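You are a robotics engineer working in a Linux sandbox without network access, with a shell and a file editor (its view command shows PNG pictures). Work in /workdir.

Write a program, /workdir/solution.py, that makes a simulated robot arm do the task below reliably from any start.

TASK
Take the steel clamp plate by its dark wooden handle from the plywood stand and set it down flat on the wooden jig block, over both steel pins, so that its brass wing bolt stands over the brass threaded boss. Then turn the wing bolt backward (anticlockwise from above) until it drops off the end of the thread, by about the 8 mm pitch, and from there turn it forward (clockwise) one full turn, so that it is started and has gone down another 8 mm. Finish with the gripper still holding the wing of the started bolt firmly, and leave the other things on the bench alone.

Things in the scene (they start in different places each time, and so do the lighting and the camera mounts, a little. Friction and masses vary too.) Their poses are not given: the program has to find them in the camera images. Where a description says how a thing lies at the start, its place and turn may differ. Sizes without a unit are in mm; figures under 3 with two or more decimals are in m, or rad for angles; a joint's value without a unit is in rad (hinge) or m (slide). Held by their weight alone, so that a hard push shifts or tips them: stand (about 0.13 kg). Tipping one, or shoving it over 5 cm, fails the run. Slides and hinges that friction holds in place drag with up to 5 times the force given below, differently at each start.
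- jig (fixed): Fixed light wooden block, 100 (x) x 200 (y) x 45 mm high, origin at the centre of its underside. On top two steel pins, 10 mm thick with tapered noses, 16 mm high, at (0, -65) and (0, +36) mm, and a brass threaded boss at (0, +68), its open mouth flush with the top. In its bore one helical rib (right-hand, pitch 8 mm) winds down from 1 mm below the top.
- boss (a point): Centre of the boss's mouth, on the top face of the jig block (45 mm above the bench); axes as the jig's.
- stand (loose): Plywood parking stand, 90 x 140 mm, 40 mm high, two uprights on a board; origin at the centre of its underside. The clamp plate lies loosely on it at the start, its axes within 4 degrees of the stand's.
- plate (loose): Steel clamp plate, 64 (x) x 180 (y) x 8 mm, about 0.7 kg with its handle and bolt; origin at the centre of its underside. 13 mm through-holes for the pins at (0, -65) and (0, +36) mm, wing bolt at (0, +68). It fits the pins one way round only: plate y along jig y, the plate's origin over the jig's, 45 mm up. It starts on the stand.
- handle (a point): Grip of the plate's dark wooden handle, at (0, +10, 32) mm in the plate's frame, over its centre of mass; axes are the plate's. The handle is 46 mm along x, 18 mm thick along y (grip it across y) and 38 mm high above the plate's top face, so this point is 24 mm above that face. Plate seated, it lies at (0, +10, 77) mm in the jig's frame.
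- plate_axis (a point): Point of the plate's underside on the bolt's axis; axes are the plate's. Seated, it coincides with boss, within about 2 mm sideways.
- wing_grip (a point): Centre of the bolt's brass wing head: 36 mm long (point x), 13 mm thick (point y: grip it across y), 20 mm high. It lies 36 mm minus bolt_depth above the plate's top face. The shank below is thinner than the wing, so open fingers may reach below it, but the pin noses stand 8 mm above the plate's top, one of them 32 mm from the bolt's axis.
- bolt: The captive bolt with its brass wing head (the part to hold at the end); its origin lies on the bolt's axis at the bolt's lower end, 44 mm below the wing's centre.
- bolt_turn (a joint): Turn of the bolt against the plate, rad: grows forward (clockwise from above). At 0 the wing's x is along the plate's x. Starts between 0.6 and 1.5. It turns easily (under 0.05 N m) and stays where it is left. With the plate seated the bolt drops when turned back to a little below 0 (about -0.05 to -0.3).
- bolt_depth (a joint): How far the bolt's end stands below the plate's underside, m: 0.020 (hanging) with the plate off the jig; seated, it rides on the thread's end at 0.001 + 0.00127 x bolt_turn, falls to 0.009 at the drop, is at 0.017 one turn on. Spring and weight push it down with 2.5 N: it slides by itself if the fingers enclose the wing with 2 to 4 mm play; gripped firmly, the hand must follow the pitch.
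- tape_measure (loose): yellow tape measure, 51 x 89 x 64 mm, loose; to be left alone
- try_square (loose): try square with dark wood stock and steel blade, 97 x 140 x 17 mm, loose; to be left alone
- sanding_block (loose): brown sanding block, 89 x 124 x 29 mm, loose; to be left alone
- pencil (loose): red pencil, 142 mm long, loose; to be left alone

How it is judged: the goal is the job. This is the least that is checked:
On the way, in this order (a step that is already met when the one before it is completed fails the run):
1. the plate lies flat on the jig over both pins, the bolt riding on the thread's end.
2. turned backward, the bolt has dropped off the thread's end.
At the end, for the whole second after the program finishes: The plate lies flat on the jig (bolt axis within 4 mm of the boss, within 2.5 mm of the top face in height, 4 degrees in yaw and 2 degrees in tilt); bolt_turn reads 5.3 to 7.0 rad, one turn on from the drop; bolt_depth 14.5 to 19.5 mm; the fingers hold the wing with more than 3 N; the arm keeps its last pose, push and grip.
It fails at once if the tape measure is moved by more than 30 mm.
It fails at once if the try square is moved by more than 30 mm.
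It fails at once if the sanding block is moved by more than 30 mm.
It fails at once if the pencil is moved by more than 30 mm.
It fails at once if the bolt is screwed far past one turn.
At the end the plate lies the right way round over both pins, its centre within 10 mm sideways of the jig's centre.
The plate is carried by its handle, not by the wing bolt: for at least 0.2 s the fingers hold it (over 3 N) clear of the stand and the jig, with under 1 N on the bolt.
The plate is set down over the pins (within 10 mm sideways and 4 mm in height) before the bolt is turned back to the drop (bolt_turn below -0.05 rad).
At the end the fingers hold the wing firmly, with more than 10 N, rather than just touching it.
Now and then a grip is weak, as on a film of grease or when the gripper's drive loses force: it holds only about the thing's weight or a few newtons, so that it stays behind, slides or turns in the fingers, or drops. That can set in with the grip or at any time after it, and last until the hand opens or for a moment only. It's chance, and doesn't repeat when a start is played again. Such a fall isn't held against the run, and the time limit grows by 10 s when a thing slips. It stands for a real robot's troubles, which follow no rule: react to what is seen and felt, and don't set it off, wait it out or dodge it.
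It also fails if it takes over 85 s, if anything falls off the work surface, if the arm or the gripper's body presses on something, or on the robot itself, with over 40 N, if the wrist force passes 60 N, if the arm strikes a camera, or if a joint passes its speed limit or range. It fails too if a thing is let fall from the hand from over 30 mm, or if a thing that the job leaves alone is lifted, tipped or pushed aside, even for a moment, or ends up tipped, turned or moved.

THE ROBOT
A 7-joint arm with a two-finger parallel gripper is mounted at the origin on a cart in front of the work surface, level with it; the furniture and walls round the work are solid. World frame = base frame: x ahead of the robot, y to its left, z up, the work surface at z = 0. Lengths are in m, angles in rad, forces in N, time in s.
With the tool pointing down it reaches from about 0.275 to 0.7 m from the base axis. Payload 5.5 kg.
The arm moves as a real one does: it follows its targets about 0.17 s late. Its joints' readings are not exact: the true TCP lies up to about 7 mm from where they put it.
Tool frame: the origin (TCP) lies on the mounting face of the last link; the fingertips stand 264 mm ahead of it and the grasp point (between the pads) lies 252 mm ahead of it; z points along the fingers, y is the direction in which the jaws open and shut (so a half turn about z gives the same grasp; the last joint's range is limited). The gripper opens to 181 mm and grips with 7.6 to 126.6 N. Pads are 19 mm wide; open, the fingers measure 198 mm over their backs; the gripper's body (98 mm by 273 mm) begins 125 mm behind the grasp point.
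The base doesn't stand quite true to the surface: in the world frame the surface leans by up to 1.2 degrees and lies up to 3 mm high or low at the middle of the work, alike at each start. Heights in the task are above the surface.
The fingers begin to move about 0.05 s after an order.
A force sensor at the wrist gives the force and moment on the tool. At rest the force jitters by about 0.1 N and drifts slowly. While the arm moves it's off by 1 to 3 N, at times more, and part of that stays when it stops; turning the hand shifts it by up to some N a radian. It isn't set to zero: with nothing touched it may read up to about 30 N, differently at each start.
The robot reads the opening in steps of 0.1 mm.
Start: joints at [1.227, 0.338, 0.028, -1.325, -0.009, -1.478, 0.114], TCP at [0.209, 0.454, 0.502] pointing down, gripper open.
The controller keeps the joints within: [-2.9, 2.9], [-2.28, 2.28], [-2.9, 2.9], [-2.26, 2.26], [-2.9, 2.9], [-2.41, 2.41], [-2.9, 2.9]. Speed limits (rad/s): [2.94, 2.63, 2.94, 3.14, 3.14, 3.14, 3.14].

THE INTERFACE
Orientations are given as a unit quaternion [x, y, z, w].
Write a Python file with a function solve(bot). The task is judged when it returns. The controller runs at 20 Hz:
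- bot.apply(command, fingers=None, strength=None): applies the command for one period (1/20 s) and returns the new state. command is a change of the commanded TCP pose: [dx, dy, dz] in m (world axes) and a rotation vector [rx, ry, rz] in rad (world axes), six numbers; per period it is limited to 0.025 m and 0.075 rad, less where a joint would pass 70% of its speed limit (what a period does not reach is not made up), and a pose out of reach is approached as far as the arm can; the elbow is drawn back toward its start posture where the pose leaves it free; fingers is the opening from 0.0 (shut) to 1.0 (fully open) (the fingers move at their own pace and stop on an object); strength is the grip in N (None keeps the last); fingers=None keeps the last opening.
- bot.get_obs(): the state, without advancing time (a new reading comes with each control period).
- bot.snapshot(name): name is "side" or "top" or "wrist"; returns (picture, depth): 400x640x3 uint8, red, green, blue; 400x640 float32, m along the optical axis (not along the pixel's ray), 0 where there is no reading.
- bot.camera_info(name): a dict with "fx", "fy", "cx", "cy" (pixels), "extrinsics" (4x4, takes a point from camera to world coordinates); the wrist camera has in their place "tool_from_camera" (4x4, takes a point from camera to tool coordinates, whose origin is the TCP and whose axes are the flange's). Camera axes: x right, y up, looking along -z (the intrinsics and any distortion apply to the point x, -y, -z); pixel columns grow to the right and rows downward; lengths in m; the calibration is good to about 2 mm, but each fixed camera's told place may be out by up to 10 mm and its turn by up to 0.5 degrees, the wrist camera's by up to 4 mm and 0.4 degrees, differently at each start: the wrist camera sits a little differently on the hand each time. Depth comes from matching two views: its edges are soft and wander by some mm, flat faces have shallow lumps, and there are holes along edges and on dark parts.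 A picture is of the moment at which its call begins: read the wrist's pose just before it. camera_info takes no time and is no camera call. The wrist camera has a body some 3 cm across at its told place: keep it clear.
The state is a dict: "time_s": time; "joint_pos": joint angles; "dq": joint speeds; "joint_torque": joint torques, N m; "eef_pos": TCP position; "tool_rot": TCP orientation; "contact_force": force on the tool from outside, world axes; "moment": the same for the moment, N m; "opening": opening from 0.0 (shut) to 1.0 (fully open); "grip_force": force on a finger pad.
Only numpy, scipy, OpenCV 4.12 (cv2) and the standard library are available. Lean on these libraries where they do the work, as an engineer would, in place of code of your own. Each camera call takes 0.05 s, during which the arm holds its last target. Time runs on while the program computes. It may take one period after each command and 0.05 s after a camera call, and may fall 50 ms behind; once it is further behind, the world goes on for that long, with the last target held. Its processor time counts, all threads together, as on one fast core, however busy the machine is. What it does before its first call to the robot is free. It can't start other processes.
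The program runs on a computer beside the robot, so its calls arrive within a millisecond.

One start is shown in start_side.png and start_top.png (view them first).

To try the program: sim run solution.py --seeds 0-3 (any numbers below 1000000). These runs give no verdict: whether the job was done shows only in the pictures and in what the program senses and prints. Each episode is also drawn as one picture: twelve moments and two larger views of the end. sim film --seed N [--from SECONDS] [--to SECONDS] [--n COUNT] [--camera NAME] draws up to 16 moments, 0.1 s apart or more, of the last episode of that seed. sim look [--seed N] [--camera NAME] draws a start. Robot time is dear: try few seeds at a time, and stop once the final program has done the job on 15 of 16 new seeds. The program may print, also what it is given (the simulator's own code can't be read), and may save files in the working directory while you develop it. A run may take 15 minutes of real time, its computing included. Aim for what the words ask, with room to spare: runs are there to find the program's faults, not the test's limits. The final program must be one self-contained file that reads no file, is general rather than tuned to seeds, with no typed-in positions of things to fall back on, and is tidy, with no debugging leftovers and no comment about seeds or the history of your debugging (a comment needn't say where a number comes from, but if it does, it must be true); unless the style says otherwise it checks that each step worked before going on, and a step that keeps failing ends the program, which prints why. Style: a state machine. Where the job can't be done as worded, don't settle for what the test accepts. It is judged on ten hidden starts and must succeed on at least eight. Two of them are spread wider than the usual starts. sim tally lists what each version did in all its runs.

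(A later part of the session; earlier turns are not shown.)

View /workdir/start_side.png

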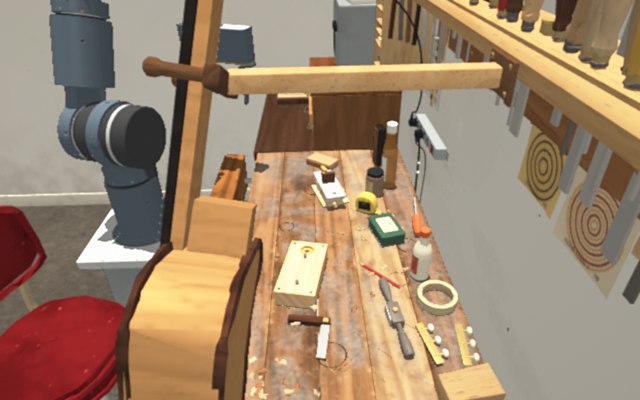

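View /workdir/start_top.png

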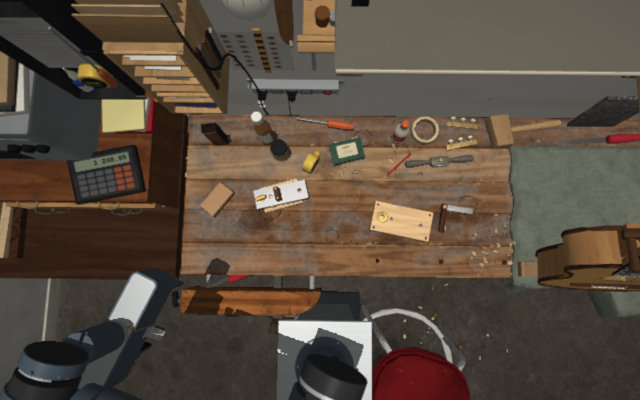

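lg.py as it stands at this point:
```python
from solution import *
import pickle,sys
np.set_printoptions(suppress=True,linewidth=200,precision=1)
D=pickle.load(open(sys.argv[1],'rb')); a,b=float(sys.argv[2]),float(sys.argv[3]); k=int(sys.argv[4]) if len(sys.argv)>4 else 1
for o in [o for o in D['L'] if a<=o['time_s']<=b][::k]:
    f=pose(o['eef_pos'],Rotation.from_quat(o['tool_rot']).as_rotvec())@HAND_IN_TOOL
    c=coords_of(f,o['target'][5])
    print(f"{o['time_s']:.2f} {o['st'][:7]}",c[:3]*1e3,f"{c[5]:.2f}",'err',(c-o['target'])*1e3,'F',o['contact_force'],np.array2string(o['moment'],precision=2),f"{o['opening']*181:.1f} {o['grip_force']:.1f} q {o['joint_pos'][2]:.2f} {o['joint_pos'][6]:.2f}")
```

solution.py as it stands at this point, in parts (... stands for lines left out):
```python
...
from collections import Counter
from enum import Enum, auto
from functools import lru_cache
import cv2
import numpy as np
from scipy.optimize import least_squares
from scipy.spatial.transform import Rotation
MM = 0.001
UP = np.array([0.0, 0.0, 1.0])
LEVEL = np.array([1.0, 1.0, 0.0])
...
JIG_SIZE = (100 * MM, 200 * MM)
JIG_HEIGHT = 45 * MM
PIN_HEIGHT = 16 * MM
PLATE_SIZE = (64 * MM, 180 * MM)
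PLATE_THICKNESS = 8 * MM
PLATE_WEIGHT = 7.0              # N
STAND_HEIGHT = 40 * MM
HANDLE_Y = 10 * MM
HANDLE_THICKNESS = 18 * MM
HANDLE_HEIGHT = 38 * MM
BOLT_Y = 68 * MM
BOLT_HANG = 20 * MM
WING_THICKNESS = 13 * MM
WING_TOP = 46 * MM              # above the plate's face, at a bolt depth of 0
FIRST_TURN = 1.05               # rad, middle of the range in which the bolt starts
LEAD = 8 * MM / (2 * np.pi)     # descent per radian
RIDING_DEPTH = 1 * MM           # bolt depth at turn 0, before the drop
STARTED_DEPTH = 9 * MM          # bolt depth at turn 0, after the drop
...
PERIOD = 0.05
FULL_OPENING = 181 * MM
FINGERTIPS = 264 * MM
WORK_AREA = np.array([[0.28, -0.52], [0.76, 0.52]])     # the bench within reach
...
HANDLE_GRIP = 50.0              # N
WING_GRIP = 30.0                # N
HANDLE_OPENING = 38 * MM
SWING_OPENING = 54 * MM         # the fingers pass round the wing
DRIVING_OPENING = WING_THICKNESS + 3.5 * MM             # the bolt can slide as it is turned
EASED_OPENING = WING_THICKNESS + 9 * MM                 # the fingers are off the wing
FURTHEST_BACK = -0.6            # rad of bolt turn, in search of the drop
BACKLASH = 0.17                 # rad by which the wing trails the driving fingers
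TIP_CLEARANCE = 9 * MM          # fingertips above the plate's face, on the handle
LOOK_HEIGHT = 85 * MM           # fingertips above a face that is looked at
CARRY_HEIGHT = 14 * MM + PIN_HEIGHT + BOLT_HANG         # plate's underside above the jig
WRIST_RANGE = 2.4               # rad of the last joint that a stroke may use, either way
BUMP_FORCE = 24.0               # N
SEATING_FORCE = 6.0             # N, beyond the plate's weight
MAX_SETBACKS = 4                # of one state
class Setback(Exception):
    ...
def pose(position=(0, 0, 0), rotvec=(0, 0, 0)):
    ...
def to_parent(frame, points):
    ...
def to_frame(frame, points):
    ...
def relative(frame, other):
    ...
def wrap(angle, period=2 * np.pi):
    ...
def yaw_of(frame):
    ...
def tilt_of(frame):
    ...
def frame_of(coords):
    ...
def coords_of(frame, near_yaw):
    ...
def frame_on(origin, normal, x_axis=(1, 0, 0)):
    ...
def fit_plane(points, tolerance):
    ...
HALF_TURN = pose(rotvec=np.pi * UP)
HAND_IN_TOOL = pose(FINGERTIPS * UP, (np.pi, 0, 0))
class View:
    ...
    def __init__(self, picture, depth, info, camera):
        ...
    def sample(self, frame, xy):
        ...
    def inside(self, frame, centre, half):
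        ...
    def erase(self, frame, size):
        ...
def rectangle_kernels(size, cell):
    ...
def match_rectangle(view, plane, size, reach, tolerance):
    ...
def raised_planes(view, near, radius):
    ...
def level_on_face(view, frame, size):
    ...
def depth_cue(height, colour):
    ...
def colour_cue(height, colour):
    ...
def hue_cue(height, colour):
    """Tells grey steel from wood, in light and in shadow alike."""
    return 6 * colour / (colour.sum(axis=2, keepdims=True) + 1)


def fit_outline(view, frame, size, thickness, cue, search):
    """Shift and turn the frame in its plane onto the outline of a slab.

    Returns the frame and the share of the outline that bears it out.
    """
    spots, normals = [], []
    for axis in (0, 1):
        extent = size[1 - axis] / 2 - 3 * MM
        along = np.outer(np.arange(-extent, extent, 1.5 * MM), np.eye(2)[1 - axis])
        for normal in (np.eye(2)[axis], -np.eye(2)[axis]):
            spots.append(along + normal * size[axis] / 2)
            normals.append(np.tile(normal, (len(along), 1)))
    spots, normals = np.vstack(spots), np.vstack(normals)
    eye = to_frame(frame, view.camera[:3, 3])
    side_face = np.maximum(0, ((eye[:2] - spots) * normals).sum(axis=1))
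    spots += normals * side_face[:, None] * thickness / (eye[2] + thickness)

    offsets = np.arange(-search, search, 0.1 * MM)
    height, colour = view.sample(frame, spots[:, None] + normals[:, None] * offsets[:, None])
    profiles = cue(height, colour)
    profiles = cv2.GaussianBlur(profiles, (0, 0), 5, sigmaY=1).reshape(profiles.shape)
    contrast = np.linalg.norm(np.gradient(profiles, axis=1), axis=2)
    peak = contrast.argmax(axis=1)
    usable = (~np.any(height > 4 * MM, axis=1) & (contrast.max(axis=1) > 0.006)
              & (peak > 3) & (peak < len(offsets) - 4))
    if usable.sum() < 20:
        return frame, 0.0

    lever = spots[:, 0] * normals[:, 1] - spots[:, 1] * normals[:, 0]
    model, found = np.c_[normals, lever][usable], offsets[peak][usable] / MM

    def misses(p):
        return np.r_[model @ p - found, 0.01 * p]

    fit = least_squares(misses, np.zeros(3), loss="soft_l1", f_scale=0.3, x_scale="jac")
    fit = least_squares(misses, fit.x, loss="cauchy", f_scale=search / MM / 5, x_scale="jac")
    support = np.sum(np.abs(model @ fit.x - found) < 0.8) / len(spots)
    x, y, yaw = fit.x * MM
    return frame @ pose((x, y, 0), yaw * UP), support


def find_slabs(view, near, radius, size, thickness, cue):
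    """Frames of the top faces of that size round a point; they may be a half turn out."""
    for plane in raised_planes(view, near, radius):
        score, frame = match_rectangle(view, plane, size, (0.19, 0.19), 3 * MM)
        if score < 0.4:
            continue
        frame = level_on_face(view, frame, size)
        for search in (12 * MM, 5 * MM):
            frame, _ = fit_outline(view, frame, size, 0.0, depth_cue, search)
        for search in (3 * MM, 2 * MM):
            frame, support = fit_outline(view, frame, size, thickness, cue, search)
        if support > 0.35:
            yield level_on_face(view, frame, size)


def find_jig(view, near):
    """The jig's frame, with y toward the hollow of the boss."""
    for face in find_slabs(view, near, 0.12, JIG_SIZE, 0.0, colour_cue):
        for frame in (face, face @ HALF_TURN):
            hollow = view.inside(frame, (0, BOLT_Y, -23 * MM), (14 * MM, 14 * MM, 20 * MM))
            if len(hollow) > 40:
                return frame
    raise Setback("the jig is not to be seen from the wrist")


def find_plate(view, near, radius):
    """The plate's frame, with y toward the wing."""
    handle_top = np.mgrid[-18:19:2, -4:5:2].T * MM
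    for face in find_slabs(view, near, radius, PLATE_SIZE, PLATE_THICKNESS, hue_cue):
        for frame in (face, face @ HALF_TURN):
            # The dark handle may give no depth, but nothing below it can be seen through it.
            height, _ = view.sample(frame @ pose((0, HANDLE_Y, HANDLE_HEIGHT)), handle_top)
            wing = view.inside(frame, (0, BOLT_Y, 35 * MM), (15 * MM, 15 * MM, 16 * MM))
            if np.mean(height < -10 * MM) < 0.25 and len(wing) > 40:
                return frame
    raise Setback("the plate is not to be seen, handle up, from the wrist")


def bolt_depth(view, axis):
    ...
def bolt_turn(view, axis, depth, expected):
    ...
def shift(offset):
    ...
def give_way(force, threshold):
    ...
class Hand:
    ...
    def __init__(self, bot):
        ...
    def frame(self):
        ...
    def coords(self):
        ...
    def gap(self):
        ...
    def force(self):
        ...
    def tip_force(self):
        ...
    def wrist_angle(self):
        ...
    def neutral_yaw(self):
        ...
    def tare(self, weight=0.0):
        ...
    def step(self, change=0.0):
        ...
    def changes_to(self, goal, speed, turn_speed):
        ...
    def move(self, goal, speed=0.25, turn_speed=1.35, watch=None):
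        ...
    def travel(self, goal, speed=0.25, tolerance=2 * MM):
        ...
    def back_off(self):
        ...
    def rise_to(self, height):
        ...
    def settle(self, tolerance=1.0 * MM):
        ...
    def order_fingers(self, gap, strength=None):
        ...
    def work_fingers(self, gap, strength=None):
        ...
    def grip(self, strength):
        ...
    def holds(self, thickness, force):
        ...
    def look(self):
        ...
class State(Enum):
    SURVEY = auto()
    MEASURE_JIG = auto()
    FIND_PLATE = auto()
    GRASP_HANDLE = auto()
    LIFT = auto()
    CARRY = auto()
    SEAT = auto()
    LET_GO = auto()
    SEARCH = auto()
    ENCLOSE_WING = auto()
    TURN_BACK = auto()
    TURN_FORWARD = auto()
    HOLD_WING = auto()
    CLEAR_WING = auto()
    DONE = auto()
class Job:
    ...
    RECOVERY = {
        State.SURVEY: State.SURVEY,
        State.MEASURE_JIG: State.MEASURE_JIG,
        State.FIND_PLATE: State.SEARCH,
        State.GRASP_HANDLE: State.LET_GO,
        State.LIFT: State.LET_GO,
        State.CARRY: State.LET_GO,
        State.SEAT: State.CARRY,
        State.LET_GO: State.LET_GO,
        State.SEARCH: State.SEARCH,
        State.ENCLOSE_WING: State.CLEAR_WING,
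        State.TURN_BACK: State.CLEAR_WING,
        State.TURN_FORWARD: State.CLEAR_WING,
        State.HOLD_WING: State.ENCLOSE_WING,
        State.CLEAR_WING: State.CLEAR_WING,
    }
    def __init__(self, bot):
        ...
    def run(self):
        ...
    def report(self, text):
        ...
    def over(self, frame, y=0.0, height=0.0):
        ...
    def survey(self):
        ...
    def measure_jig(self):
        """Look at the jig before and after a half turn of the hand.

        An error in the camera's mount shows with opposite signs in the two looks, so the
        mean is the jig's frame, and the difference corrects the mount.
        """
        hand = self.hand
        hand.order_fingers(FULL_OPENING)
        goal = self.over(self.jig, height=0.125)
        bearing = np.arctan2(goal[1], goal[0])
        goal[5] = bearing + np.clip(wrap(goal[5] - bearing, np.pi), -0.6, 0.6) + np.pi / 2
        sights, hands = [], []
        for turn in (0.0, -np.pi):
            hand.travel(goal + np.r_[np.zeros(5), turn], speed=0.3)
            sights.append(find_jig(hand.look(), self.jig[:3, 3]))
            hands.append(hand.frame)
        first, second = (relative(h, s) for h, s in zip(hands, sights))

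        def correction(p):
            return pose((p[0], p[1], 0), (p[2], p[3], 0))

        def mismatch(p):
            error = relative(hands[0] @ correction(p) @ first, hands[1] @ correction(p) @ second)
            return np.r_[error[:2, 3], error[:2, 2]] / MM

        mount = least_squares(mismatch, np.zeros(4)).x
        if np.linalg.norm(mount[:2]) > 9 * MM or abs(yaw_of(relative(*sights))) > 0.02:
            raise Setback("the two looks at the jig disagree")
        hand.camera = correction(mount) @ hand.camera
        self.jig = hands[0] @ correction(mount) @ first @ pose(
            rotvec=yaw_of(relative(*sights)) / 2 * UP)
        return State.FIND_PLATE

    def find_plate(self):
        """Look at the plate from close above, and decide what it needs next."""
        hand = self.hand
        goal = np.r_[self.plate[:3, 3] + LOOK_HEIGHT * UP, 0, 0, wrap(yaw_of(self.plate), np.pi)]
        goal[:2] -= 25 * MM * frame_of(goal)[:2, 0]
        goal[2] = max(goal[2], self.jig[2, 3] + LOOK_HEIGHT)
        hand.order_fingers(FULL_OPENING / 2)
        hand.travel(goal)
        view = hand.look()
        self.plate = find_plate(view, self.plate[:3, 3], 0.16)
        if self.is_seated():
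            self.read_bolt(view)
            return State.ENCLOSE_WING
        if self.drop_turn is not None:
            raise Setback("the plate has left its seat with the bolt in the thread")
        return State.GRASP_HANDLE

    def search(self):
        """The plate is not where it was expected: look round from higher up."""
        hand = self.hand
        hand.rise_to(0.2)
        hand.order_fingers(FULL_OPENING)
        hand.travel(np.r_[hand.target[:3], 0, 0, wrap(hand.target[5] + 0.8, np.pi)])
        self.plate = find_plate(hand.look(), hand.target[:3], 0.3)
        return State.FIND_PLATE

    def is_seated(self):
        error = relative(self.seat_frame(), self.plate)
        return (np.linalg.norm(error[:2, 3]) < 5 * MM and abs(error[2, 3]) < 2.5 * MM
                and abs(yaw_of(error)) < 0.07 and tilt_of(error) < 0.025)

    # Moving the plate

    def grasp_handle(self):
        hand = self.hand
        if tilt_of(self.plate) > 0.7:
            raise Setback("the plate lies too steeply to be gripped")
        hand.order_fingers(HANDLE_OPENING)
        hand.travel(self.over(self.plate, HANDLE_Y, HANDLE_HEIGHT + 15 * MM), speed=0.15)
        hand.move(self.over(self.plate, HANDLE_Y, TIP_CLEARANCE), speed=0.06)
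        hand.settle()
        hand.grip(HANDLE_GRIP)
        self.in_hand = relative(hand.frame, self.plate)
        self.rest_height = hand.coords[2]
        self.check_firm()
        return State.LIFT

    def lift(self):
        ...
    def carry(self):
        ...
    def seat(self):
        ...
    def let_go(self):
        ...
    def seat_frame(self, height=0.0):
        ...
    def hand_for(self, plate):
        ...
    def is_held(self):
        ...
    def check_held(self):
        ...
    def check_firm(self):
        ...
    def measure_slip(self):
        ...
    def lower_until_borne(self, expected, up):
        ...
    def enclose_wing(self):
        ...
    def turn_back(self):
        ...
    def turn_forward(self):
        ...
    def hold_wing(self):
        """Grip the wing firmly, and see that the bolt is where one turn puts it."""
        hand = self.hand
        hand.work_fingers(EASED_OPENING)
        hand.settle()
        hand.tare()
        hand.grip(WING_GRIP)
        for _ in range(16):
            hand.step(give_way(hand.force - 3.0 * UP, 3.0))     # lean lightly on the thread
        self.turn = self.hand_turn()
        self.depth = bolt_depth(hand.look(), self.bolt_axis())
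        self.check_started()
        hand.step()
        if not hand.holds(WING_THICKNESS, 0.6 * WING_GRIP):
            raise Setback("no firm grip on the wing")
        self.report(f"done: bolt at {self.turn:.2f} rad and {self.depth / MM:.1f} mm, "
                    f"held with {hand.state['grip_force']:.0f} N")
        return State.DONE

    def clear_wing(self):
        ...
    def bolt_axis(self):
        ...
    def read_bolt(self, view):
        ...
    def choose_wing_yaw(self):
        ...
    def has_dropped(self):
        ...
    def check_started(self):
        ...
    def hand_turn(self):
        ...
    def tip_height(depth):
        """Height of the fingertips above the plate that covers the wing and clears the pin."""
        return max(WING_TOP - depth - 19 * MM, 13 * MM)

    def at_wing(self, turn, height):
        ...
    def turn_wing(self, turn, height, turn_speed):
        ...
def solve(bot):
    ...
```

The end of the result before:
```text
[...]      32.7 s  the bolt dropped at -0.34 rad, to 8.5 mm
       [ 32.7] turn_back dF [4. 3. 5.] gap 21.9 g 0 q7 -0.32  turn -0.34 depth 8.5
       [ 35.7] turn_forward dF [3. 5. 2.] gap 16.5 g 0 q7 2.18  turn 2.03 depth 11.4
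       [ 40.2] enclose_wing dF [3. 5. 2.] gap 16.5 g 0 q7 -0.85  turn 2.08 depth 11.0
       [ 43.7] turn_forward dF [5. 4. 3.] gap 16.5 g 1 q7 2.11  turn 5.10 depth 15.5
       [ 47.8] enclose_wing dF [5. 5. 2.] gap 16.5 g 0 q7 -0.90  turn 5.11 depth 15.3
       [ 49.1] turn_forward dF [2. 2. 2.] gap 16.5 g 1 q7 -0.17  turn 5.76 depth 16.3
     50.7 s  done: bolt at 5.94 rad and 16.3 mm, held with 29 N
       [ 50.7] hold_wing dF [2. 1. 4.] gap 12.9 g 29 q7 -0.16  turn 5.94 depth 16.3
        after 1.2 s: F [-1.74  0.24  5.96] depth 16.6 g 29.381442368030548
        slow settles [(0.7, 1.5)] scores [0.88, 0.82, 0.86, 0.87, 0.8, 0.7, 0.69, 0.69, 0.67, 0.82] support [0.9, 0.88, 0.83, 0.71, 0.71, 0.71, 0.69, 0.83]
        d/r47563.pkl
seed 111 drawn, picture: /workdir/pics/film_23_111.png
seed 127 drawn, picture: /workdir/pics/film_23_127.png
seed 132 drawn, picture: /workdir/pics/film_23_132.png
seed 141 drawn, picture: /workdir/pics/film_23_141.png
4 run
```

```bash
cd /workdir; python3 - <<'E'
import re
s=open('solution.py').read()
def rep(a,b):
    global s
    assert s.count(a)==1,(s.count(a),a)
    s=s.replace(a,b)
s=s.replace("find_jig(","locate_jig(").replace("def find_plate(view","def locate_plate(view").replace("= find_plate(","= locate_plate(").replace("find_slabs(","locate_slabs(")
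rep('''        self.jig = hands[0] @ correction(mount) @ first @ pose(
            rotvec=yaw_of(relative(*sights)) / 2 * UP)
''','''        self.jig = hands[0] @ correction(mount) @ first @ pose(rotvec=twist / 2 * UP)
''')
rep('''        if np.linalg.norm(mount[:2]) > 9 * MM or abs(yaw_of(relative(*sights))) > 0.02:
''','''        twist = yaw_of(relative(*sights))
        if np.linalg.norm(mount[:2]) > 9 * MM or abs(twist) > 0.02:
''')
rep('''    def grasp_handle(self):
''','''    def grasp_handle(self):
        """Come down over the handle, square to the plate however it lies, and grip it."""
''')
rep('''    Returns the frame and the share of the outline that bears it out.
''','''    `cue` makes the profiles in which edges are sought, within `search` of where they are
    expected. A side face of that `thickness` which faces the camera widens the outline.
    Returns the frame and the share of the outline that bears it out.
''')
open('solution.py','w').write(s)
E
awk 'length>100' solution.py; sed -n 1,80p solution.py; rm -f d/r*; sim run solution.py --seeds 5000-5003
```

```text
"""Seat the clamp plate on its jig and start the wing bolt.

A state machine (see `Job`): every state checks its own result, and a setback leads to
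that state's recovery.  The top camera says roughly where things are, the wrist camera
measures them, and the wrist force guards every move.

The frames of the jig and of the plate have their origin at the centre of the top face.
The hand frame has its origin between the fingertips, x as the tool's, and z pointing up
the fingers, so that it is parallel to the frame of a thing gripped from above.
"""
from collections import Counter
from enum import Enum, auto
from functools import lru_cache

import cv2
import numpy as np
from scipy.optimize import least_squares
from scipy.spatial.transform import Rotation

MM = 0.001
UP = np.array([0.0, 0.0, 1.0])
LEVEL = np.array([1.0, 1.0, 0.0])

# The parts.
JIG_SIZE = (100 * MM, 200 * MM)
JIG_HEIGHT = 45 * MM
PIN_HEIGHT = 16 * MM
PLATE_SIZE = (64 * MM, 180 * MM)
PLATE_THICKNESS = 8 * MM
PLATE_WEIGHT = 7.0              # N
STAND_HEIGHT = 40 * MM
HANDLE_Y = 10 * MM
HANDLE_THICKNESS = 18 * MM
HANDLE_HEIGHT = 38 * MM
BOLT_Y = 68 * MM
BOLT_HANG = 20 * MM
WING_THICKNESS = 13 * MM
WING_TOP = 46 * MM              # above the plate's face, at a bolt depth of 0
FIRST_TURN = 1.05               # rad, middle of the range in which the bolt starts
LEAD = 8 * MM / (2 * np.pi)     # descent per radian
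RIDING_DEPTH = 1 * MM           # bolt depth at turn 0, before the drop
STARTED_DEPTH = 9 * MM          # bolt depth at turn 0, after the drop

# The robot.
PERIOD = 0.05
FULL_OPENING = 181 * MM
FINGERTIPS = 264 * MM
WORK_AREA = np.array([[0.28, -0.52], [0.76, 0.52]])     # the bench within reach

# How the job is done.
HANDLE_GRIP = 50.0              # N
WING_GRIP = 30.0                # N
HANDLE_OPENING = 38 * MM
SWING_OPENING = 54 * MM         # the fingers pass round the wing
DRIVING_OPENING = WING_THICKNESS + 3.5 * MM             # the bolt can slide as it is turned
EASED_OPENING = WING_THICKNESS + 9 * MM                 # the fingers are off the wing
FURTHEST_BACK = -0.6            # rad of bolt turn, in search of the drop
BACKLASH = 0.17                 # rad by which the wing trails the driving fingers
TIP_CLEARANCE = 9 * MM          # fingertips above the plate's face, on the handle
LOOK_HEIGHT = 85 * MM           # fingertips above a face that is looked at
CARRY_HEIGHT = 14 * MM + PIN_HEIGHT + BOLT_HANG         # plate's underside above the jig
WRIST_RANGE = 2.4               # rad of the last joint that a stroke may use, either way
BUMP_FORCE = 24.0               # N
SEATING_FORCE = 6.0             # N, beyond the plate's weight
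MAX_SETBACKS = 4                # of one state


class Setback(Exception):
    """A step did not work."""


# ------------------------------------------------------------------ geometry

def pose(position=(0, 0, 0), rotvec=(0, 0, 0)):
    """4x4 rigid transform from a position and a rotation vector."""
    result = np.eye(4)
    result[:3, :3] = Rotation.from_rotvec(rotvec).as_matrix()
    result[:3, 3] = position
    return result

seed 5000: ran (51.13 s, 1.88 s of it while the program computed)
  peaks (forces smoothed over 0.04 s; joint_speed as a share of its limit): {'wrist_N': 13.12, 'joint_speed': 0.43}
  printed:
     32.1 s  the bolt dropped at -0.27 rad, to 9.1 mm
     49.8 s  done: bolt at 6.01 rad and 17.5 mm, held with 29 N
seed 5001: ran (54.33 s, 1.88 s of it while the program computed)
  peaks (forces smoothed over 0.04 s; joint_speed as a share of its limit): {'wrist_N': 26.38, 'joint_speed': 0.45}
  printed:
     22.4 s  LET_GO: the hand ran into something
     34.6 s  the bolt dropped at -0.34 rad, to 8.6 mm
     53.0 s  done: bolt at 5.94 rad and 16.4 mm, held with 29 N
seed 5002: ran (52.69 s, 1.64 s of it while the program computed)
  peaks (forces smoothed over 0.04 s; joint_speed as a share of its limit): {'wrist_N': 14.61, 'joint_speed': 0.46}
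  printed:
     33.8 s  the bolt dropped at -0.34 rad, to 9.6 mm
     51.4 s  done: bolt at 5.94 rad and 17.6 mm, held with 29 N
seed 5003: ran (53.05 s, 1.8 s of it while the program computed)
  peaks (forces smoothed over 0.04 s; joint_speed as a share of its limit): {'wrist_N': 12.79, 'joint_speed': 0.45}
  printed:
     33.5 s  the bolt dropped at -0.27 rad, to 9.1 mm
     51.8 s  done: bolt at 6.01 rad and 16.9 mm, held with 30 N
seed 5000 drawn, picture: /workdir/pics/film_27_5000.png
seed 5001 drawn, picture: /workdir/pics/film_27_5001.png
seed 5002 drawn, picture: /workdir/pics/film_27_5002.png
seed 5003 drawn, picture: /workdir/pics/film_27_5003.png
4 run
```

```bash
cd /workdir; sim film --seed 5001 --from 20.8 --to 23.8 --n 12 --camera wrist; cat solution.py harness.txt > dev.py; sim run dev.py --seeds 5001
```

```text
picture: /workdir/pics/part_0_5001.png
seed 5001: ran (53.75 s, 1.8 s of it while the program computed)
  peaks (forces smoothed over 0.04 s; joint_speed as a share of its limit): {'wrist_N': 8.45, 'joint_speed': 0.46}
  printed:
       [  0.0] survey dF [0 0 0] gap 181.0 g 0 q7 0.11 
       [  6.7] measure_jig dF [3. 2. 2.] gap 181.0 g 0 q7 1.13 jig [ 507.7 -148.    39.6   -0.5    1.2    3.4] mount [-0.7  1.7 -0.   0.   0.1  0. ]
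       [  8.8] find_plate dF [1. 3. 2.] gap 90.5 g 0 q7 0.83 plate [562.8 216.8  38.9  -0.5   1.1 -17.2] rel [ 76.6 360.8   3.6   0.   -0.  -20.6]
       [ 11.6] grasp_handle dF [4. 2. 4.] gap 17.8 g 50 q7 0.81 inhand [ -0.6 -10.   -9.5   0.    0.1  -0. ]
       [ 13.3] lift dF [ 3.  3. 13.] gap 17.8 g 50 q7 0.81 inhand [ -1.  -10.8  -9.3  -0.   -0.1  -0.1]
       [ 16.0] carry dF [2. 3. 2.] gap 17.8 g 50 q7 -0.20 inhand [ -0.8 -10.7 -14.5   0.   -0.4  -0.4]
       [ 20.9] seat dF [ 3.  2. 16.] gap 17.8 g 50 q7 -0.21 
       [ 22.3] let_go dF [ 3.  2. 10.] gap 38.0 g 0 q7 -0.21 
       [ 23.3] find_plate dF [2. 1. 2.] gap 90.5 g 0 q7 -0.26 plate [ 508.4 -148.    47.7   -0.4    1.2    3.5] rel [ 0.5 -0.1  8.1  0.1  0.   0.1] turn 1.08 depth 2.2
       [ 27.2] enclose_wing dF [2. 2. 1.] gap 16.5 g 0 q7 0.93  turn 1.06 depth 2.1
     32.7 s  the bolt dropped at -0.27 rad, to 8.5 mm
       [ 32.7] turn_back dF [2. 4. 6.] gap 21.9 g 0 q7 -0.52  turn -0.27 depth 8.5
       [ 36.0] turn_forward dF [3. 4. 2.] gap 16.5 g 1 q7 2.16  turn 2.30 depth 11.8
       [ 40.5] enclose_wing dF [4. 3. 2.] gap 16.5 g 0 q7 -0.85  turn 2.25 depth 11.7
       [ 43.9] turn_forward dF [4. 4. 4.] gap 16.5 g 1 q7 2.10  turn 5.37 depth 15.8
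       [ 48.4] enclose_wing dF [3. 3. 3.] gap 16.5 g 0 q7 -0.92  turn 5.36 depth 15.9
       [ 49.5] turn_forward dF [1. 2. 4.] gap 16.5 g 1 q7 -0.37  turn 5.83 depth 16.4
     51.1 s  done: bolt at 6.01 rad and 16.5 mm, held with 29 N
       [ 51.1] hold_wing dF [1. 1. 4.] gap 13.2 g 29 q7 -0.37  turn 6.01 depth 16.5
        after 1.2 s: F [-1.61  0.29  5.2 ] depth 16.8 g 28.58288884162903
        slow settles [] scores [0.86, 0.75, 0.89, 0.88, 0.77, 0.62, 0.63, 0.66, 0.64, 0.8] support [0.99, 0.96, 0.83, 0.71, 0.7, 0.72, 0.71, 0.84]
        d/r13560.pkl
seed 5001 drawn, picture: /workdir/pics/film_28_5001.png
1 run
```

View /workdir/pics/part_0_5001.png

```bash
cd /workdir; python3 lg.py d/r13560.pkl 20.4 22.3 | cut -c1-140
```

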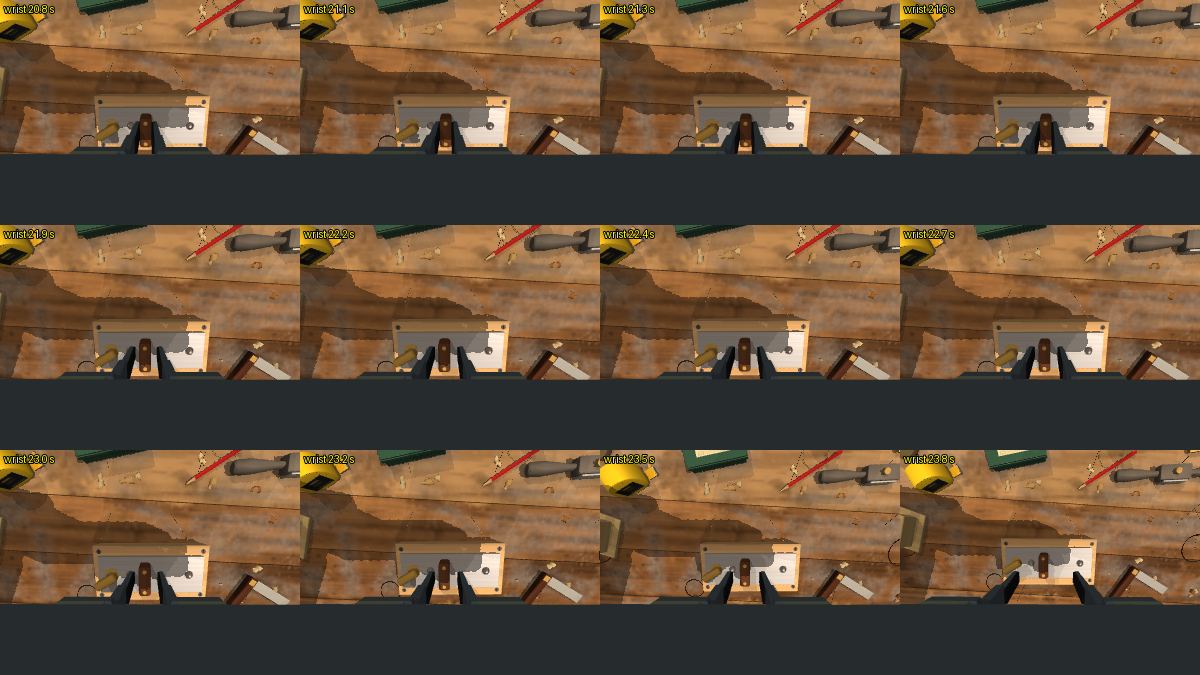

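```text
20.43 seat [ 508.7 -136.9   65.3] 0.07 err [ 0.4  0.   2.3  0.  -1.  -0.1] F [-1.1  8.  12.2] [-0.07 -0.2   0.14] 17.8 50.0 q 0.00 -0.21
20.48 seat [ 508.7 -137.    64.7] 0.07 err [ 0.4  0.   1.9  0.  -1.  -0.1] F [-1.1  8.2 12.2] [-0.07 -0.22  0.14] 17.8 50.0 q 0.00 -0.21
20.53 seat [ 508.7 -137.    64.2] 0.07 err [ 0.3  0.   1.6  0.  -1.  -0.1] F [-1.   8.3 12.4] [-0.05 -0.25  0.13] 17.8 50.0 q 0.00 -0.21
20.58 seat [ 508.7 -136.9   63.7] 0.07 err [ 0.3  0.   1.3  0.1 -0.9 -0.1] F [-0.7  8.6 12.3] [-0.03 -0.27  0.13] 17.8 50.0 q 0.00 -0.21
20.63 seat [ 508.7 -136.9   63.3] 0.07 err [ 0.3  0.   1.1  0.1 -0.9 -0.1] F [-0.6  8.6 12.4] [-0.06 -0.28  0.13] 17.8 50.0 q 0.00 -0.21
20.68 seat [ 508.7 -136.9   63.1] 0.07 err [ 0.3  0.   1.1  0.1 -0.9 -0.1] F [-0.9  8.6 12.4] [-0.03 -0.26  0.14] 17.8 50.0 q 0.00 -0.21
20.73 seat [ 508.7 -136.9   62.9] 0.07 err [ 0.3  0.   1.1  0.1 -0.9 -0.1] F [-1.1  8.7 12.5] [-0.04 -0.23  0.14] 17.8 50.0 q 0.00 -0.21
20.78 seat [ 508.7 -136.9   62.7] 0.07 err [ 0.3  0.   1.1  0.1 -1.  -0.1] F [-1.2  8.8 12.5] [-0.02 -0.2   0.14] 17.8 50.0 q 0.00 -0.21
20.83 seat [ 508.7 -136.9   62.5] 0.07 err [ 0.3  0.   1.1  0.1 -1.  -0.1] F [-1.1  8.7 12.5] [-0.01 -0.21  0.15] 17.8 50.0 q 0.00 -0.21
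20.88 seat [ 508.7 -137.    62.4] 0.07 err [ 0.3  0.   1.2  0.  -1.  -0. ] F [-2.3 10.6 24.8] [0.55 0.13 0.14] 17.8 50.0 q 0.00 -0.21
20.93 seat [ 508.7 -137.    62.4] 0.07 err [ 0.1 -0.1 -0.4 -0.1 -0.   0.1] F [-3.2 11.  25.7] [0.65 0.41 0.13] 17.8 50.0 q 0.00 -0.21
21.21 let_go [ 508.7 -137.    62.4] 0.07 err [ 0.1 -0.1 -0.4 -0.2 -0.   0.2] F [-1.7 10.1 21.2] [ 0.4  -0.    0.11] 17.8 50.0 q 0.00 -0.21
21.26 let_go [ 508.7 -136.7   62.4] 0.07 err [ 0.1  0.2 -0.4  0.3 -0.1 -0. ] F [-0.6  9.8 16.9] [ 0.09 -0.3   0.13] 22.5 0.0 q 0.00 -0.21
21.31 let_go [ 508.7 -136.7   62.3] 0.07 err [ 0.1  0.2 -0.4  0.4 -0.1 -0.1] F [-0.8  9.6 16.9] [ 0.07 -0.25  0.13] 31.0 0.0 q 0.00 -0.21
21.36 let_go [ 508.7 -136.7   62.3] 0.07 err [ 0.1  0.2 -0.4  0.4 -0.1 -0.1] F [-0.8  9.5 16.7] [ 0.07 -0.28  0.12] 35.5 0.0 q 0.00 -0.21
21.41 let_go [ 508.7 -136.7   62.3] 0.07 err [ 0.1  0.2 -0.4  0.4 -0.1 -0.1] F [-0.8  9.5 16.8] [ 0.08 -0.27  0.13] 37.2 0.0 q 0.00 -0.21
21.46 let_go [ 508.7 -136.7   62.3] 0.07 err [ 0.1  0.2 -0.4  0.4 -0.1 -0.1] F [-0.9  9.5 16.7] [ 0.08 -0.26  0.14] 37.7 0.0 q 0.00 -0.21
21.51 let_go [ 508.7 -136.7   62.3] 0.07 err [ 0.1  0.2 -0.4  0.4 -0.1 -0.1] F [-0.8  9.5 16.8] [ 0.07 -0.26  0.13] 37.9 0.0 q 0.00 -0.21
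21.56 let_go [ 508.7 -136.7   62.3] 0.07 err [ 0.1  0.2 -0.4  0.4 -0.1 -0.1] F [-0.8  9.5 16.8] [ 0.08 -0.27  0.13] 38.0 0.0 q 0.00 -0.21
21.61 let_go [ 508.7 -136.7   62.3] 0.07 err [ 0.1  0.2 -0.6  0.4 -0.1 -0.1] F [-0.8  9.4 16.8] [ 0.07 -0.26  0.13] 38.0 0.0 q 0.00 -0.21
21.66 let_go [ 508.7 -136.7   62.3] 0.07 err [ 0.1  0.2 -1.5  0.4 -0.1 -0. ] F [-0.9  9.5 16.8] [ 0.07 -0.26  0.13] 38.0 0.0 q 0.00 -0.21
21.71 let_go [ 508.6 -136.8   62.4] 0.07 err [-0.1  0.  -3.6  0.3 -0.1  0.3] F [-1.   9.3 16.8] [ 0.06 -0.27  0.13] 38.0 0.0 q 0.00 -0.21
21.76 let_go [ 508.5 -137.1   62.4] 0.07 err [-0.2 -0.2 -7.1  0.1 -0.1 -0.1] F [-0.9  9.1 16.8] [ 0.06 -0.26  0.13] 38.0 0.0 q 0.00 -0.21
21.81 let_go [ 507.6 -137.    62.5] 0.07 err [ -1.2  -0.2 -11.7   0.2   1.8  -0.3] F [-0.1  8.5 16.2] [ 0.04 -0.37  0.13] 38.0 0.0 q 0.00 -0
21.86 let_go [ 505.1 -136.7   63.3] 0.07 err [ -3.9   0.1 -16.3   1.    6.8  -0.3] F [-1.8  9.  15.3] [ 0.07 -0.21  0.13] 38.0 0.0 q 0.00 -0
21.91 let_go [ 503.7 -136.5   66. ] 0.07 err [ -5.4   0.2 -19.2   1.3   9.8  -0.4] F [-1.7  9.4 15.2] [ 0.08 -0.18  0.12] 38.0 0.0 q 0.00 -0
21.96 let_go [ 504.3 -136.6   70.7] 0.07 err [ -5.    0.  -20.1   1.1   8.9  -0.6] F [-1.2  9.7 16.1] [ 0.08 -0.23  0.12] 38.0 0.0 q 0.00 -0
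22.01 let_go [ 505.8 -136.9   76.8] 0.07 err [ -3.6  -0.3 -19.5   0.6   5.9  -0.8] F [-0.4  9.1 16.7] [ 0.07 -0.28  0.13] 38.0 0.0 q 0.00 -0
22.06 let_go [ 507.3 -137.2   83.4] 0.07 err [ -2.3  -0.6 -17.6  -0.    2.8  -1. ] F [-0.8  8.6 17. ] [ 0.07 -0.29  0.12] 38.0 0.0 q 0.00 -0
22.11 let_go [ 508.3 -137.4   89.8] 0.07 err [ -1.3  -0.9 -14.8  -0.5   0.3  -1.2] F [-1.3  9.1 17. ] [ 0.07 -0.29  0.12] 38.0 0.0 q 0.00 -0
22.16 let_go [ 509.  -137.4   95.6] 0.07 err [ -0.7  -0.9 -11.   -0.8  -1.5  -1.2] F [-1.1  8.6 17.8] [ 0.01 -0.24  0.13] 38.0 0.0 q 0.00 -0
22.21 let_go [ 509.7 -136.9  100.4] 0.07 err [-0.  -0.4 -7.2 -0.5 -2.8 -0.3] F [-0.7  8.9 17.5] [ 0.04 -0.26  0.13] 38.0 0.0 q 0.00 -0.21
22.26 let_go [ 510.4 -136.   103.9] 0.07 err [ 0.6  0.5 -3.8  0.2 -3.8  1.1] F [-0.7  9.5 17.6] [ 0.08 -0.27  0.13] 38.0 0.0 q 0.01 -0.21
```

```bash
cd /workdir; python3 - <<'E'
s=open('solution.py').read()
def rep(a,b):
    global s
    assert s.count(a)==1,(s.count(a),a)
    s=s.replace(a,b)
rep("TIP_CLEARANCE = 9 * MM          # fingertips above the plate's face, on the handle","TIP_CLEARANCE = 14 * MM         # fingertips above the plate's face, clear of the pins' noses")
rep("19 * MM, 13 * MM)","19 * MM, TIP_CLEARANCE)")
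open('solution.py','w').write(s)
E
rm -f d/r*; sim run solution.py --seeds 6000-6003
```

```text
seed 6000: ran (51.51 s, 2.31 s of it while the program computed)
  peaks (forces smoothed over 0.04 s; joint_speed as a share of its limit): {'wrist_N': 12.14, 'joint_speed': 0.43}
  printed:
     32.5 s  the bolt dropped at -0.20 rad, to 8.5 mm
     50.2 s  done: bolt at 6.08 rad and 14.8 mm, held with 29 N
seed 6001: ran (53.17 s, 2.17 s of it while the program computed)
  peaks (forces smoothed over 0.04 s; joint_speed as a share of its limit): {'wrist_N': 12.53, 'joint_speed': 0.43}
  printed:
     34.2 s  the bolt dropped at -0.27 rad, to 9.1 mm
     51.9 s  done: bolt at 6.01 rad and 17.1 mm, held with 29 N
seed 6002: ran (48.86 s, 2.06 s of it while the program computed)
  peaks (forces smoothed over 0.04 s; joint_speed as a share of its limit): {'wrist_N': 15.22, 'joint_speed': 0.45}
  printed:
     34.4 s  the bolt dropped at -0.27 rad, to 8.3 mm
     47.6 s  done: bolt at 6.01 rad and 16.3 mm, held with 29 N
seed 6003: ran (48.26 s, 1.76 s of it while the program computed)
  peaks (forces smoothed over 0.04 s; joint_speed as a share of its limit): {'wrist_N': 8.8, 'joint_speed': 0.48}
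  printed:
     30.8 s  the bolt dropped at -0.20 rad, to 8.2 mm
     47.0 s  done: bolt at 6.08 rad and 16.7 mm, held with 30 N
seed 6000 drawn, picture: /workdir/pics/film_32_6000.png
seed 6001 drawn, picture: /workdir/pics/film_32_6001.png
seed 6002 drawn, picture: /workdir/pics/film_32_6002.png
seed 6003 drawn, picture: /workdir/pics/film_32_6003.png
4 run
```

```bash
cd /workdir; cat solution.py harness.txt > dev.py; sim run dev.py --seeds 6000 | tee o1; f=$(grep -o 'd/r.*pkl' o1); cat > t3.py <<'E'
from solution import *
import pickle,sys
np.set_printoptions(suppress=True,linewidth=200,precision=2)
D=pickle.load(open(sys.argv[1],'rb'))
for s in D['S']:
    if s['st'] in('enclose_wing','turn_forward','hold_wing','after'):
        o=s['o'];f=pose(o['eef_pos'],Rotation.from_quat(o['tool_rot']).as_rotvec())@HAND_IN_TOOL
        V=View(s['im'],s['d'],s['info'],f@s['cam']); ax=s['plate']@pose((0,BOLT_Y,0))
        p=V.inside(ax,(0,0,0),(.027,.018,.004)); p=p[np.linalg.norm(p[:,:2],axis=1)>.016]
        w=V.inside(ax,(0,0,.035),(.0035,.0035,.016))
        print(s['st'],round(o['time_s'],1),'depth',round(bolt_depth(V,ax)*1e3,1),'pct',np.percentile(46-w[:,2]*1e3,[10,50,90]),len(w),'plate',len(p),round(np.median(p[:,2])*1e3,2),'hand',to_frame(ax,f[:3,3])*1e3)
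E
python3 t3.py $f; python3 lg.py $f 47.5 52 2 | cut -c1-140
```

```text
seed 6000: ran (52.13 s, 1.63 s of it while the program computed)
  peaks (forces smoothed over 0.04 s; joint_speed as a share of its limit): {'wrist_N': 13.15, 'joint_speed': 0.44}
  printed:
       [  0.0] survey dF [0 0 0] gap 181.0 g 0 q7 0.11 
       [  6.7] measure_jig dF [3. 3. 1.] gap 181.0 g 0 q7 1.54 jig [ 534.5 -165.9   39.9   -0.5    1.1  -19.1] mount [ 1.6  0.6 -0.  -0.   0.2  0. ]
       [  8.9] find_plate dF [2. 3. 1.] gap 90.5 g 0 q7 0.75 plate [571.5 199.7  39.8  -0.6   1.1  -8.5] rel [-84.8 357.6   3.7  -0.1  -0.1  10.6]
       [ 11.4] grasp_handle dF [ 4.  4. 12.] gap 17.8 g 50 q7 0.65 inhand [ -0.2  -9.8 -14.7   0.    0.1  -0. ]
       [ 13.1] lift dF [ 6.  5. 21.] gap 17.8 g 50 q7 0.64 inhand [ -0.5 -10.7 -14.4   0.    0.1  -0. ]
       [ 15.6] carry dF [1. 3. 2.] gap 17.8 g 50 q7 0.16 inhand [ -0.6 -10.8 -14.4  -0.   -0.   -0. ]
       [ 20.8] seat dF [ 2.  3. 15.] gap 17.8 g 50 q7 0.18 
       [ 22.0] let_go dF [3. 2. 9.] gap 38.0 g 0 q7 0.18 
       [ 23.1] find_plate dF [2. 1. 2.] gap 90.5 g 0 q7 0.14 plate [ 535.5 -165.9   48.2   -0.3    1.3  -19.2] rel [ 0.8  0.2  8.3  0.1  0.2 -0.1] turn 1.20 depth 2.7
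       [ 27.0] enclose_wing dF [1. 2. 1.] gap 16.5 g 0 q7 1.44  turn 1.16 depth 2.0
     31.8 s  the bolt dropped at -0.20 rad, to 8.4 mm
       [ 31.8] turn_back dF [3. 2. 7.] gap 21.9 g 0 q7 -0.06  turn -0.20 depth 8.4
       [ 34.6] turn_forward dF [1. 3. 2.] gap 16.5 g 1 q7 2.20  turn 1.90 depth 11.2
       [ 38.8] enclose_wing dF [2. 3. 3.] gap 16.5 g 0 q7 -0.83  turn 1.86 depth 11.0
       [ 42.2] turn_forward dF [2. 3. 3.] gap 16.5 g 1 q7 2.11  turn 4.96 depth 15.2
       [ 46.4] enclose_wing dF [2. 3. 3.] gap 16.5 g 0 q7 -0.92  turn 4.95 depth 15.3
       [ 47.9] turn_forward dF [2. 2. 5.] gap 16.5 g 2 q7 0.06  turn 5.90 depth 16.6
     49.5 s  done: bolt at 6.08 rad and 15.0 mm, held with 29 N
       [ 49.5] hold_wing dF [2. 3. 8.] gap 13.1 g 29 q7 0.07  turn 6.08 depth 15.0
        after 1.2 s: F [-0.87  0.12 -2.56] depth 15.3 g 28.877221047878265
        slow settles [] scores [0.87, 0.8, 0.9, 0.87, 0.8, 0.7, 0.67, 0.68, 0.7, 0.79] support [0.94, 0.88, 0.82, 0.71, 0.71, 0.71, 0.78, 0.85]
        d/r5707.pkl
seed 6000 drawn, picture: /workdir/pics/film_33_6000.png
1 run
enclose_wing 26.5 depth 2.1 pct [1.71 2.06 2.78] 62 plate 982 0.26 hand [-0.16 -0.24 27.81]
turn_forward 34.6 depth 11.2 pct [10.68 11.24 11.9 ] 65 plate 643 0.36 hand [-0.04 -0.03 15.07]
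enclose_wing 38.2 depth 11.0 pct [10.58 10.97 11.34] 64 plate 1018 0.63 hand [-0.04 -0.79 19.2 ]
turn_forward 42.2 depth 15.2 pct [14.9  15.2  15.65] 59 plate 639 0.41 hand [ 0.3   0.03 13.92]
enclose_wing 45.8 depth 15.3 pct [14.9  15.29 15.65] 61 plate 1053 0.54 hand [ 0.15 -0.68 17.46]
turn_forward 47.9 depth 16.6 pct [16.24 16.65 17.18] 61 plate 593 0.46 hand [-0.16 -0.14 14.41]
hold_wing 49.4 depth 15.0 pct [14.68 15.02 15.26] 59 plate 583 0.39 hand [-0.06  0.28 15.35]
after 50.7 depth 15.3 pct [14.69 15.34 15.97] 65 plate 587 0.48 hand [-0.2  -0.04 14.98]
47.53 turn_fo [ 557.8 -101.6   62.7] 0.10 err [ -0.3   0.    1.1  -0.1   0.4 166.6] F [-3.3 10.9 17.9] [ 0.06 -0.06  0.23] 16.5 1.7 q 0.05 -
47.63 turn_fo [ 557.9 -101.7   62.4] -0.00 err [ -0.2  -0.1   0.9  -0.4   0.2 120.6] F [-2.7 11.3 17.3] [ 0.19 -0.1   0.22] 16.5 1.6 q 0.03 
47.73 turn_fo [ 558.  -101.9   62. ] -0.08 err [-0.2 -0.2  0.6 -0.8  0.1 58.8] F [-2.4 12.5 17.6] [ 0.39 -0.17  0.21] 16.5 1.7 q 0.02 0.01
47.83 turn_fo [ 558.  -101.8   61.8] -0.11 err [-0.2 -0.2  0.4 -1.   0.2 22.5] F [-2.6 11.9 17. ] [ 0.25 -0.16  0.21] 16.5 1.6 q 0.01 0.04
47.93 turn_fo [ 558.  -101.7   61.8] -0.13 err [-0.1 -0.1  0.4 -0.9  0.2  8.4] F [-2.7 10.3 17.2] [-0.07 -0.1   0.21] 16.5 1.6 q 0.01 0.06
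48.08 hold_wi [ 558.  -101.7   61.8] -0.13 err [-0.1 -0.1  0.4 -0.9  0.2  1.9] F [-1.9 10.4 14.2] [ 0.   -0.3   0.18] 19.7 0.0 q 0.01 0.06
48.18 hold_wi [ 558.  -101.7   61.8] -0.13 err [-0.2 -0.1  0.4 -0.8  0.2  0.4] F [-2.1 10.5 13.9] [ 0.01 -0.26  0.19] 21.7 0.0 q 0.01 0.07
48.28 hold_wi [ 558.  -101.7   61.8] -0.14 err [-0.2 -0.1  0.4 -0.8  0.2 -0.6] F [-2.  10.4 14. ] [ 0.02 -0.28  0.18] 21.9 0.0 q 0.01 0.07
48.38 hold_wi [ 558.1 -101.5   61.7] -0.14 err [ 0.1  0.2 -0.1 -0.5  0.2 -1.2] F [-2.1 10.4 13.8] [ 0.01 -0.25  0.19] 21.9 0.0 q 0.01 0.07
48.48 hold_wi [ 558.4 -100.8   61.5] -0.14 err [ 0.4  0.9 -0.3  1.1  0.1 -0.9] F [-3.3  6.8 15.8] [-1.15  0.21  0.23] 17.3 2.1 q 0.01 0.07
48.58 hold_wi [ 558.6 -100.4   61.3] -0.14 err [ 0.6  1.3 -0.5  2.4 -0.1 -1.3] F [-4.2  8.8 21. ] [-0.43  0.31  0.19] 13.1 28.9 q 0.01 0.07
48.68 hold_wi [ 558.7 -100.6   61.3] -0.14 err [ 0.8  1.1 -0.6  2.5 -0.1 -1.6] F [-4.6 11.5 23.8] [0.25 0.43 0.18] 13.1 28.9 q 0.02 0.07
48.78 hold_wi [ 558.8 -100.7   61.2] -0.14 err [ 1.   1.  -1.   2.5 -0.1 -1.8] F [-4.3 11.2 24.4] [0.18 0.32 0.16] 13.1 28.9 q 0.02 0.07
48.88 hold_wi [ 558.9 -100.7   61.2] -0.14 err [ 1.2  0.9 -1.3  2.4 -0.2 -1.8] F [-4.9 10.9 22.4] [0.11 0.53 0.16] 13.1 28.9 q 0.02 0.07
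48.98 hold_wi [ 559.2 -100.7   61.5] -0.14 err [ 1.5  0.9 -1.1  2.4 -0.8 -1.9] F [-3.4 10.2 13.3] [-0.08  0.14  0.15] 13.1 28.9 q 0.02 0.07
49.08 hold_wi [ 559.6 -100.9   62.1] -0.14 err [ 2.   0.7 -0.4  1.7 -1.8 -1.2] F [-2.5 10.8 11.1] [ 0.06 -0.03  0.14] 13.1 28.9 q 0.02 0.07
49.18 hold_wi [ 560.  -101.    62.9] -0.14 err [ 2.3  0.5  0.6  1.1 -3.1 -0.7] F [-1.  11.4 11.2] [ 0.25 -0.46  0.15] 13.1 28.9 q 0.02 0.07
49.28 hold_wi [ 559.1 -101.2   63. ] -0.13 err [ 1.4  0.4  0.8  0.7 -2.3 -0.2] F [-1.2 10.7 11.9] [ 0.18 -0.52  0.2 ] 13.1 28.9 q 0.02 0.07
49.38 hold_wi [ 558.4 -101.3   62.8] -0.13 err [ 0.7  0.2  0.8  0.4 -1.4 -0.2] F [-1.2 11.  11.7] [ 0.19 -0.53  0.21] 13.1 28.9 q 0.02 0.07
49.53 hold_wi [ 557.9 -101.4   62.6] -0.13 err [ 0.2  0.1  0.6  0.2 -0.4 -0.2] F [-1.  11.  11.6] [ 0.18 -0.55  0.21] 13.1 28.9 q 0.02 0.07
49.63 after [ 557.7 -101.5   62.4] -0.13 err [-0.   0.1  0.5  0.1 -0.  -0.2] F [-1.1 11.2 11.5] [ 0.2  -0.54  0.2 ] 13.1 28.9 q 0.02 0.07
49.73 after [ 557.6 -101.5   62.4] -0.13 err [-0.1  0.   0.4  0.   0.1 -0.1] F [-1.  11.2 11.3] [ 0.2  -0.55  0.21] 13.1 28.9 q 0.02 0.07
49.83 after [ 557.6 -101.5   62.4] -0.13 err [-0.1  0.   0.4 -0.  -0.  -0.1] F [-2.  11.2 11.7] [ 0.19 -0.2   0.21] 13.1 28.9 q 0.03 0.07
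49.93 after [ 557.7 -101.6   62.3] -0.13 err [-0.  -0.   0.4 -0.1 -0.2 -0.2] F [-2.2 11.1 11.6] [ 0.21 -0.17  0.19] 13.1 28.9 q 0.03 0.07
50.03 after [ 557.8 -101.6   62.3] -0.13 err [ 0.  -0.1  0.4 -0.1 -0.4 -0.2] F [-2.4 11.1 11.3] [ 0.14 -0.15  0.18] 13.1 28.9 q 0.03 0.07
50.13 after [ 557.8 -101.6   62.3] -0.13 err [ 0.1 -0.1  0.4 -0.2 -0.6 -0.2] F [-2.5 10.8 11.3] [ 0.12 -0.12  0.18] 13.1 28.9 q 0.03 0.07
50.23 after [ 557.9 -101.6   62.4] -0.13 err [ 0.2 -0.1  0.4 -0.2 -0.7 -0.2] F [-2.6 10.7 11.2] [ 0.1  -0.09  0.17] 13.1 28.9 q 0.03 0.07
50.33 after [ 557.9 -101.6   62.4] -0.13 err [ 0.2 -0.1  0.4 -0.2 -0.8 -0.2] F [-2.8 10.6 11.2] [ 0.06 -0.06  0.16] 13.1 28.9 q 0.03 0.07
50.43 after [ 557.9 -101.6   62.4] -0.13 err [ 0.2 -0.1  0.4 -0.2 -0.8 -0.2] F [-2.7 10.7 11.2] [ 0.03 -0.05  0.17] 13.1 28.9 q 0.03 0.08
50.53 after [ 558.  -101.6   62.4] -0.13 err [ 0.3 -0.1  0.4 -0.2 -0.9 -0.2] F [-2.8 10.5 11.2] [ 0.02 -0.03  0.15] 13.1 28.9 q 0.03 0.08
50.63 after [ 558.  -101.6   62.4] -0.13 err [ 0.3 -0.1  0.4 -0.2 -0.9 -0.1] F [-2.8 10.4 11.3] [-0.   -0.04  0.16] 13.1 28.9 q 0.03 0.08
50.73 after [ 558.  -101.6   62.4] -0.13 err [ 0.3 -0.1  0.4 -0.2 -0.9 -0.1] F [-2.9 10.4 11.2] [-0.03 -0.02  0.15] 13.1 28.9 q 0.03 0.08
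```

```bash
cd /workdir; python3 - <<'E'
s=open('solution.py').read()
def rep(a,b):
    global s
    assert s.count(a)==1,(s.count(a),a)
    s=s.replace(a,b)
rep('''        for _ in range(16):
            hand.step(give_way(hand.force - 3.0 * UP, 3.0))     # lean lightly on the thread
        self.turn = self.hand_turn()
        self.depth = bolt_depth(hand.look(), self.bolt_axis())
        self.check_started()
''','''        hand.step(shift(-0.4 * MM * UP))    # the thread has play: keep the bolt down on it
        for _ in range(14):
            hand.step(give_way(hand.force, 20.0))
        loose_depth = self.depth
        self.turn = self.hand_turn()
        self.depth = bolt_depth(hand.look(), self.bolt_axis())
        self.check_started()
        if self.depth < loose_depth - 0.9 * MM:
            raise Setback("the grip has lifted the bolt")
''')
open('solution.py','w').write(s)
E
rm -f d/r*; cat solution.py harness.txt > dev.py; echo "VERBOSE=False" >> dev.py; sim run dev.py --seeds 6000,12,2 | grep -v 'slow settles'
```

```text
seed 6000: ran (52.54 s, 2.19 s of it while the program computed)
  peaks (forces smoothed over 0.04 s; joint_speed as a share of its limit): {'wrist_N': 14.21, 'joint_speed': 0.43}
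  printed:
     32.3 s  the bolt dropped at -0.20 rad, to 8.5 mm
     49.9 s  done: bolt at 6.08 rad and 16.3 mm, held with 29 N
        after 1.2 s: F [ 0.61  1.38 -2.53] depth 16.0 g 29.11056250333786
        d/r48735.pkl
seed 12: ran (53.0 s, 2.45 s of it while the program computed)
  peaks (forces smoothed over 0.04 s; joint_speed as a share of its limit): {'wrist_N': 14.03, 'joint_speed': 0.44}
  printed:
     32.5 s  the bolt dropped at -0.34 rad, to 8.6 mm
     50.3 s  done: bolt at 5.94 rad and 16.6 mm, held with 28 N
        after 1.2 s: F [ 0.82  0.25 -2.7 ] depth 16.3 g 28.558853379854554
        d/r55351.pkl
seed 2: ran (53.53 s, 2.43 s of it while the program computed)
  peaks (forces smoothed over 0.04 s; joint_speed as a share of its limit): {'wrist_N': 12.0, 'joint_speed': 0.43}
  printed:
     32.5 s  the bolt dropped at -0.20 rad, to 8.4 mm
     50.9 s  done: bolt at 6.08 rad and 16.0 mm, held with 29 N
        after 1.2 s: F [ 0.89  0.09 -2.18] depth 15.9 g 29.406805336475372
        d/r56723.pkl
seed 2 drawn, picture: /workdir/pics/film_36_2.png
seed 12 drawn, picture: /workdir/pics/film_36_12.png
seed 6000 drawn, picture: /workdir/pics/film_36_6000.png
3 run
```

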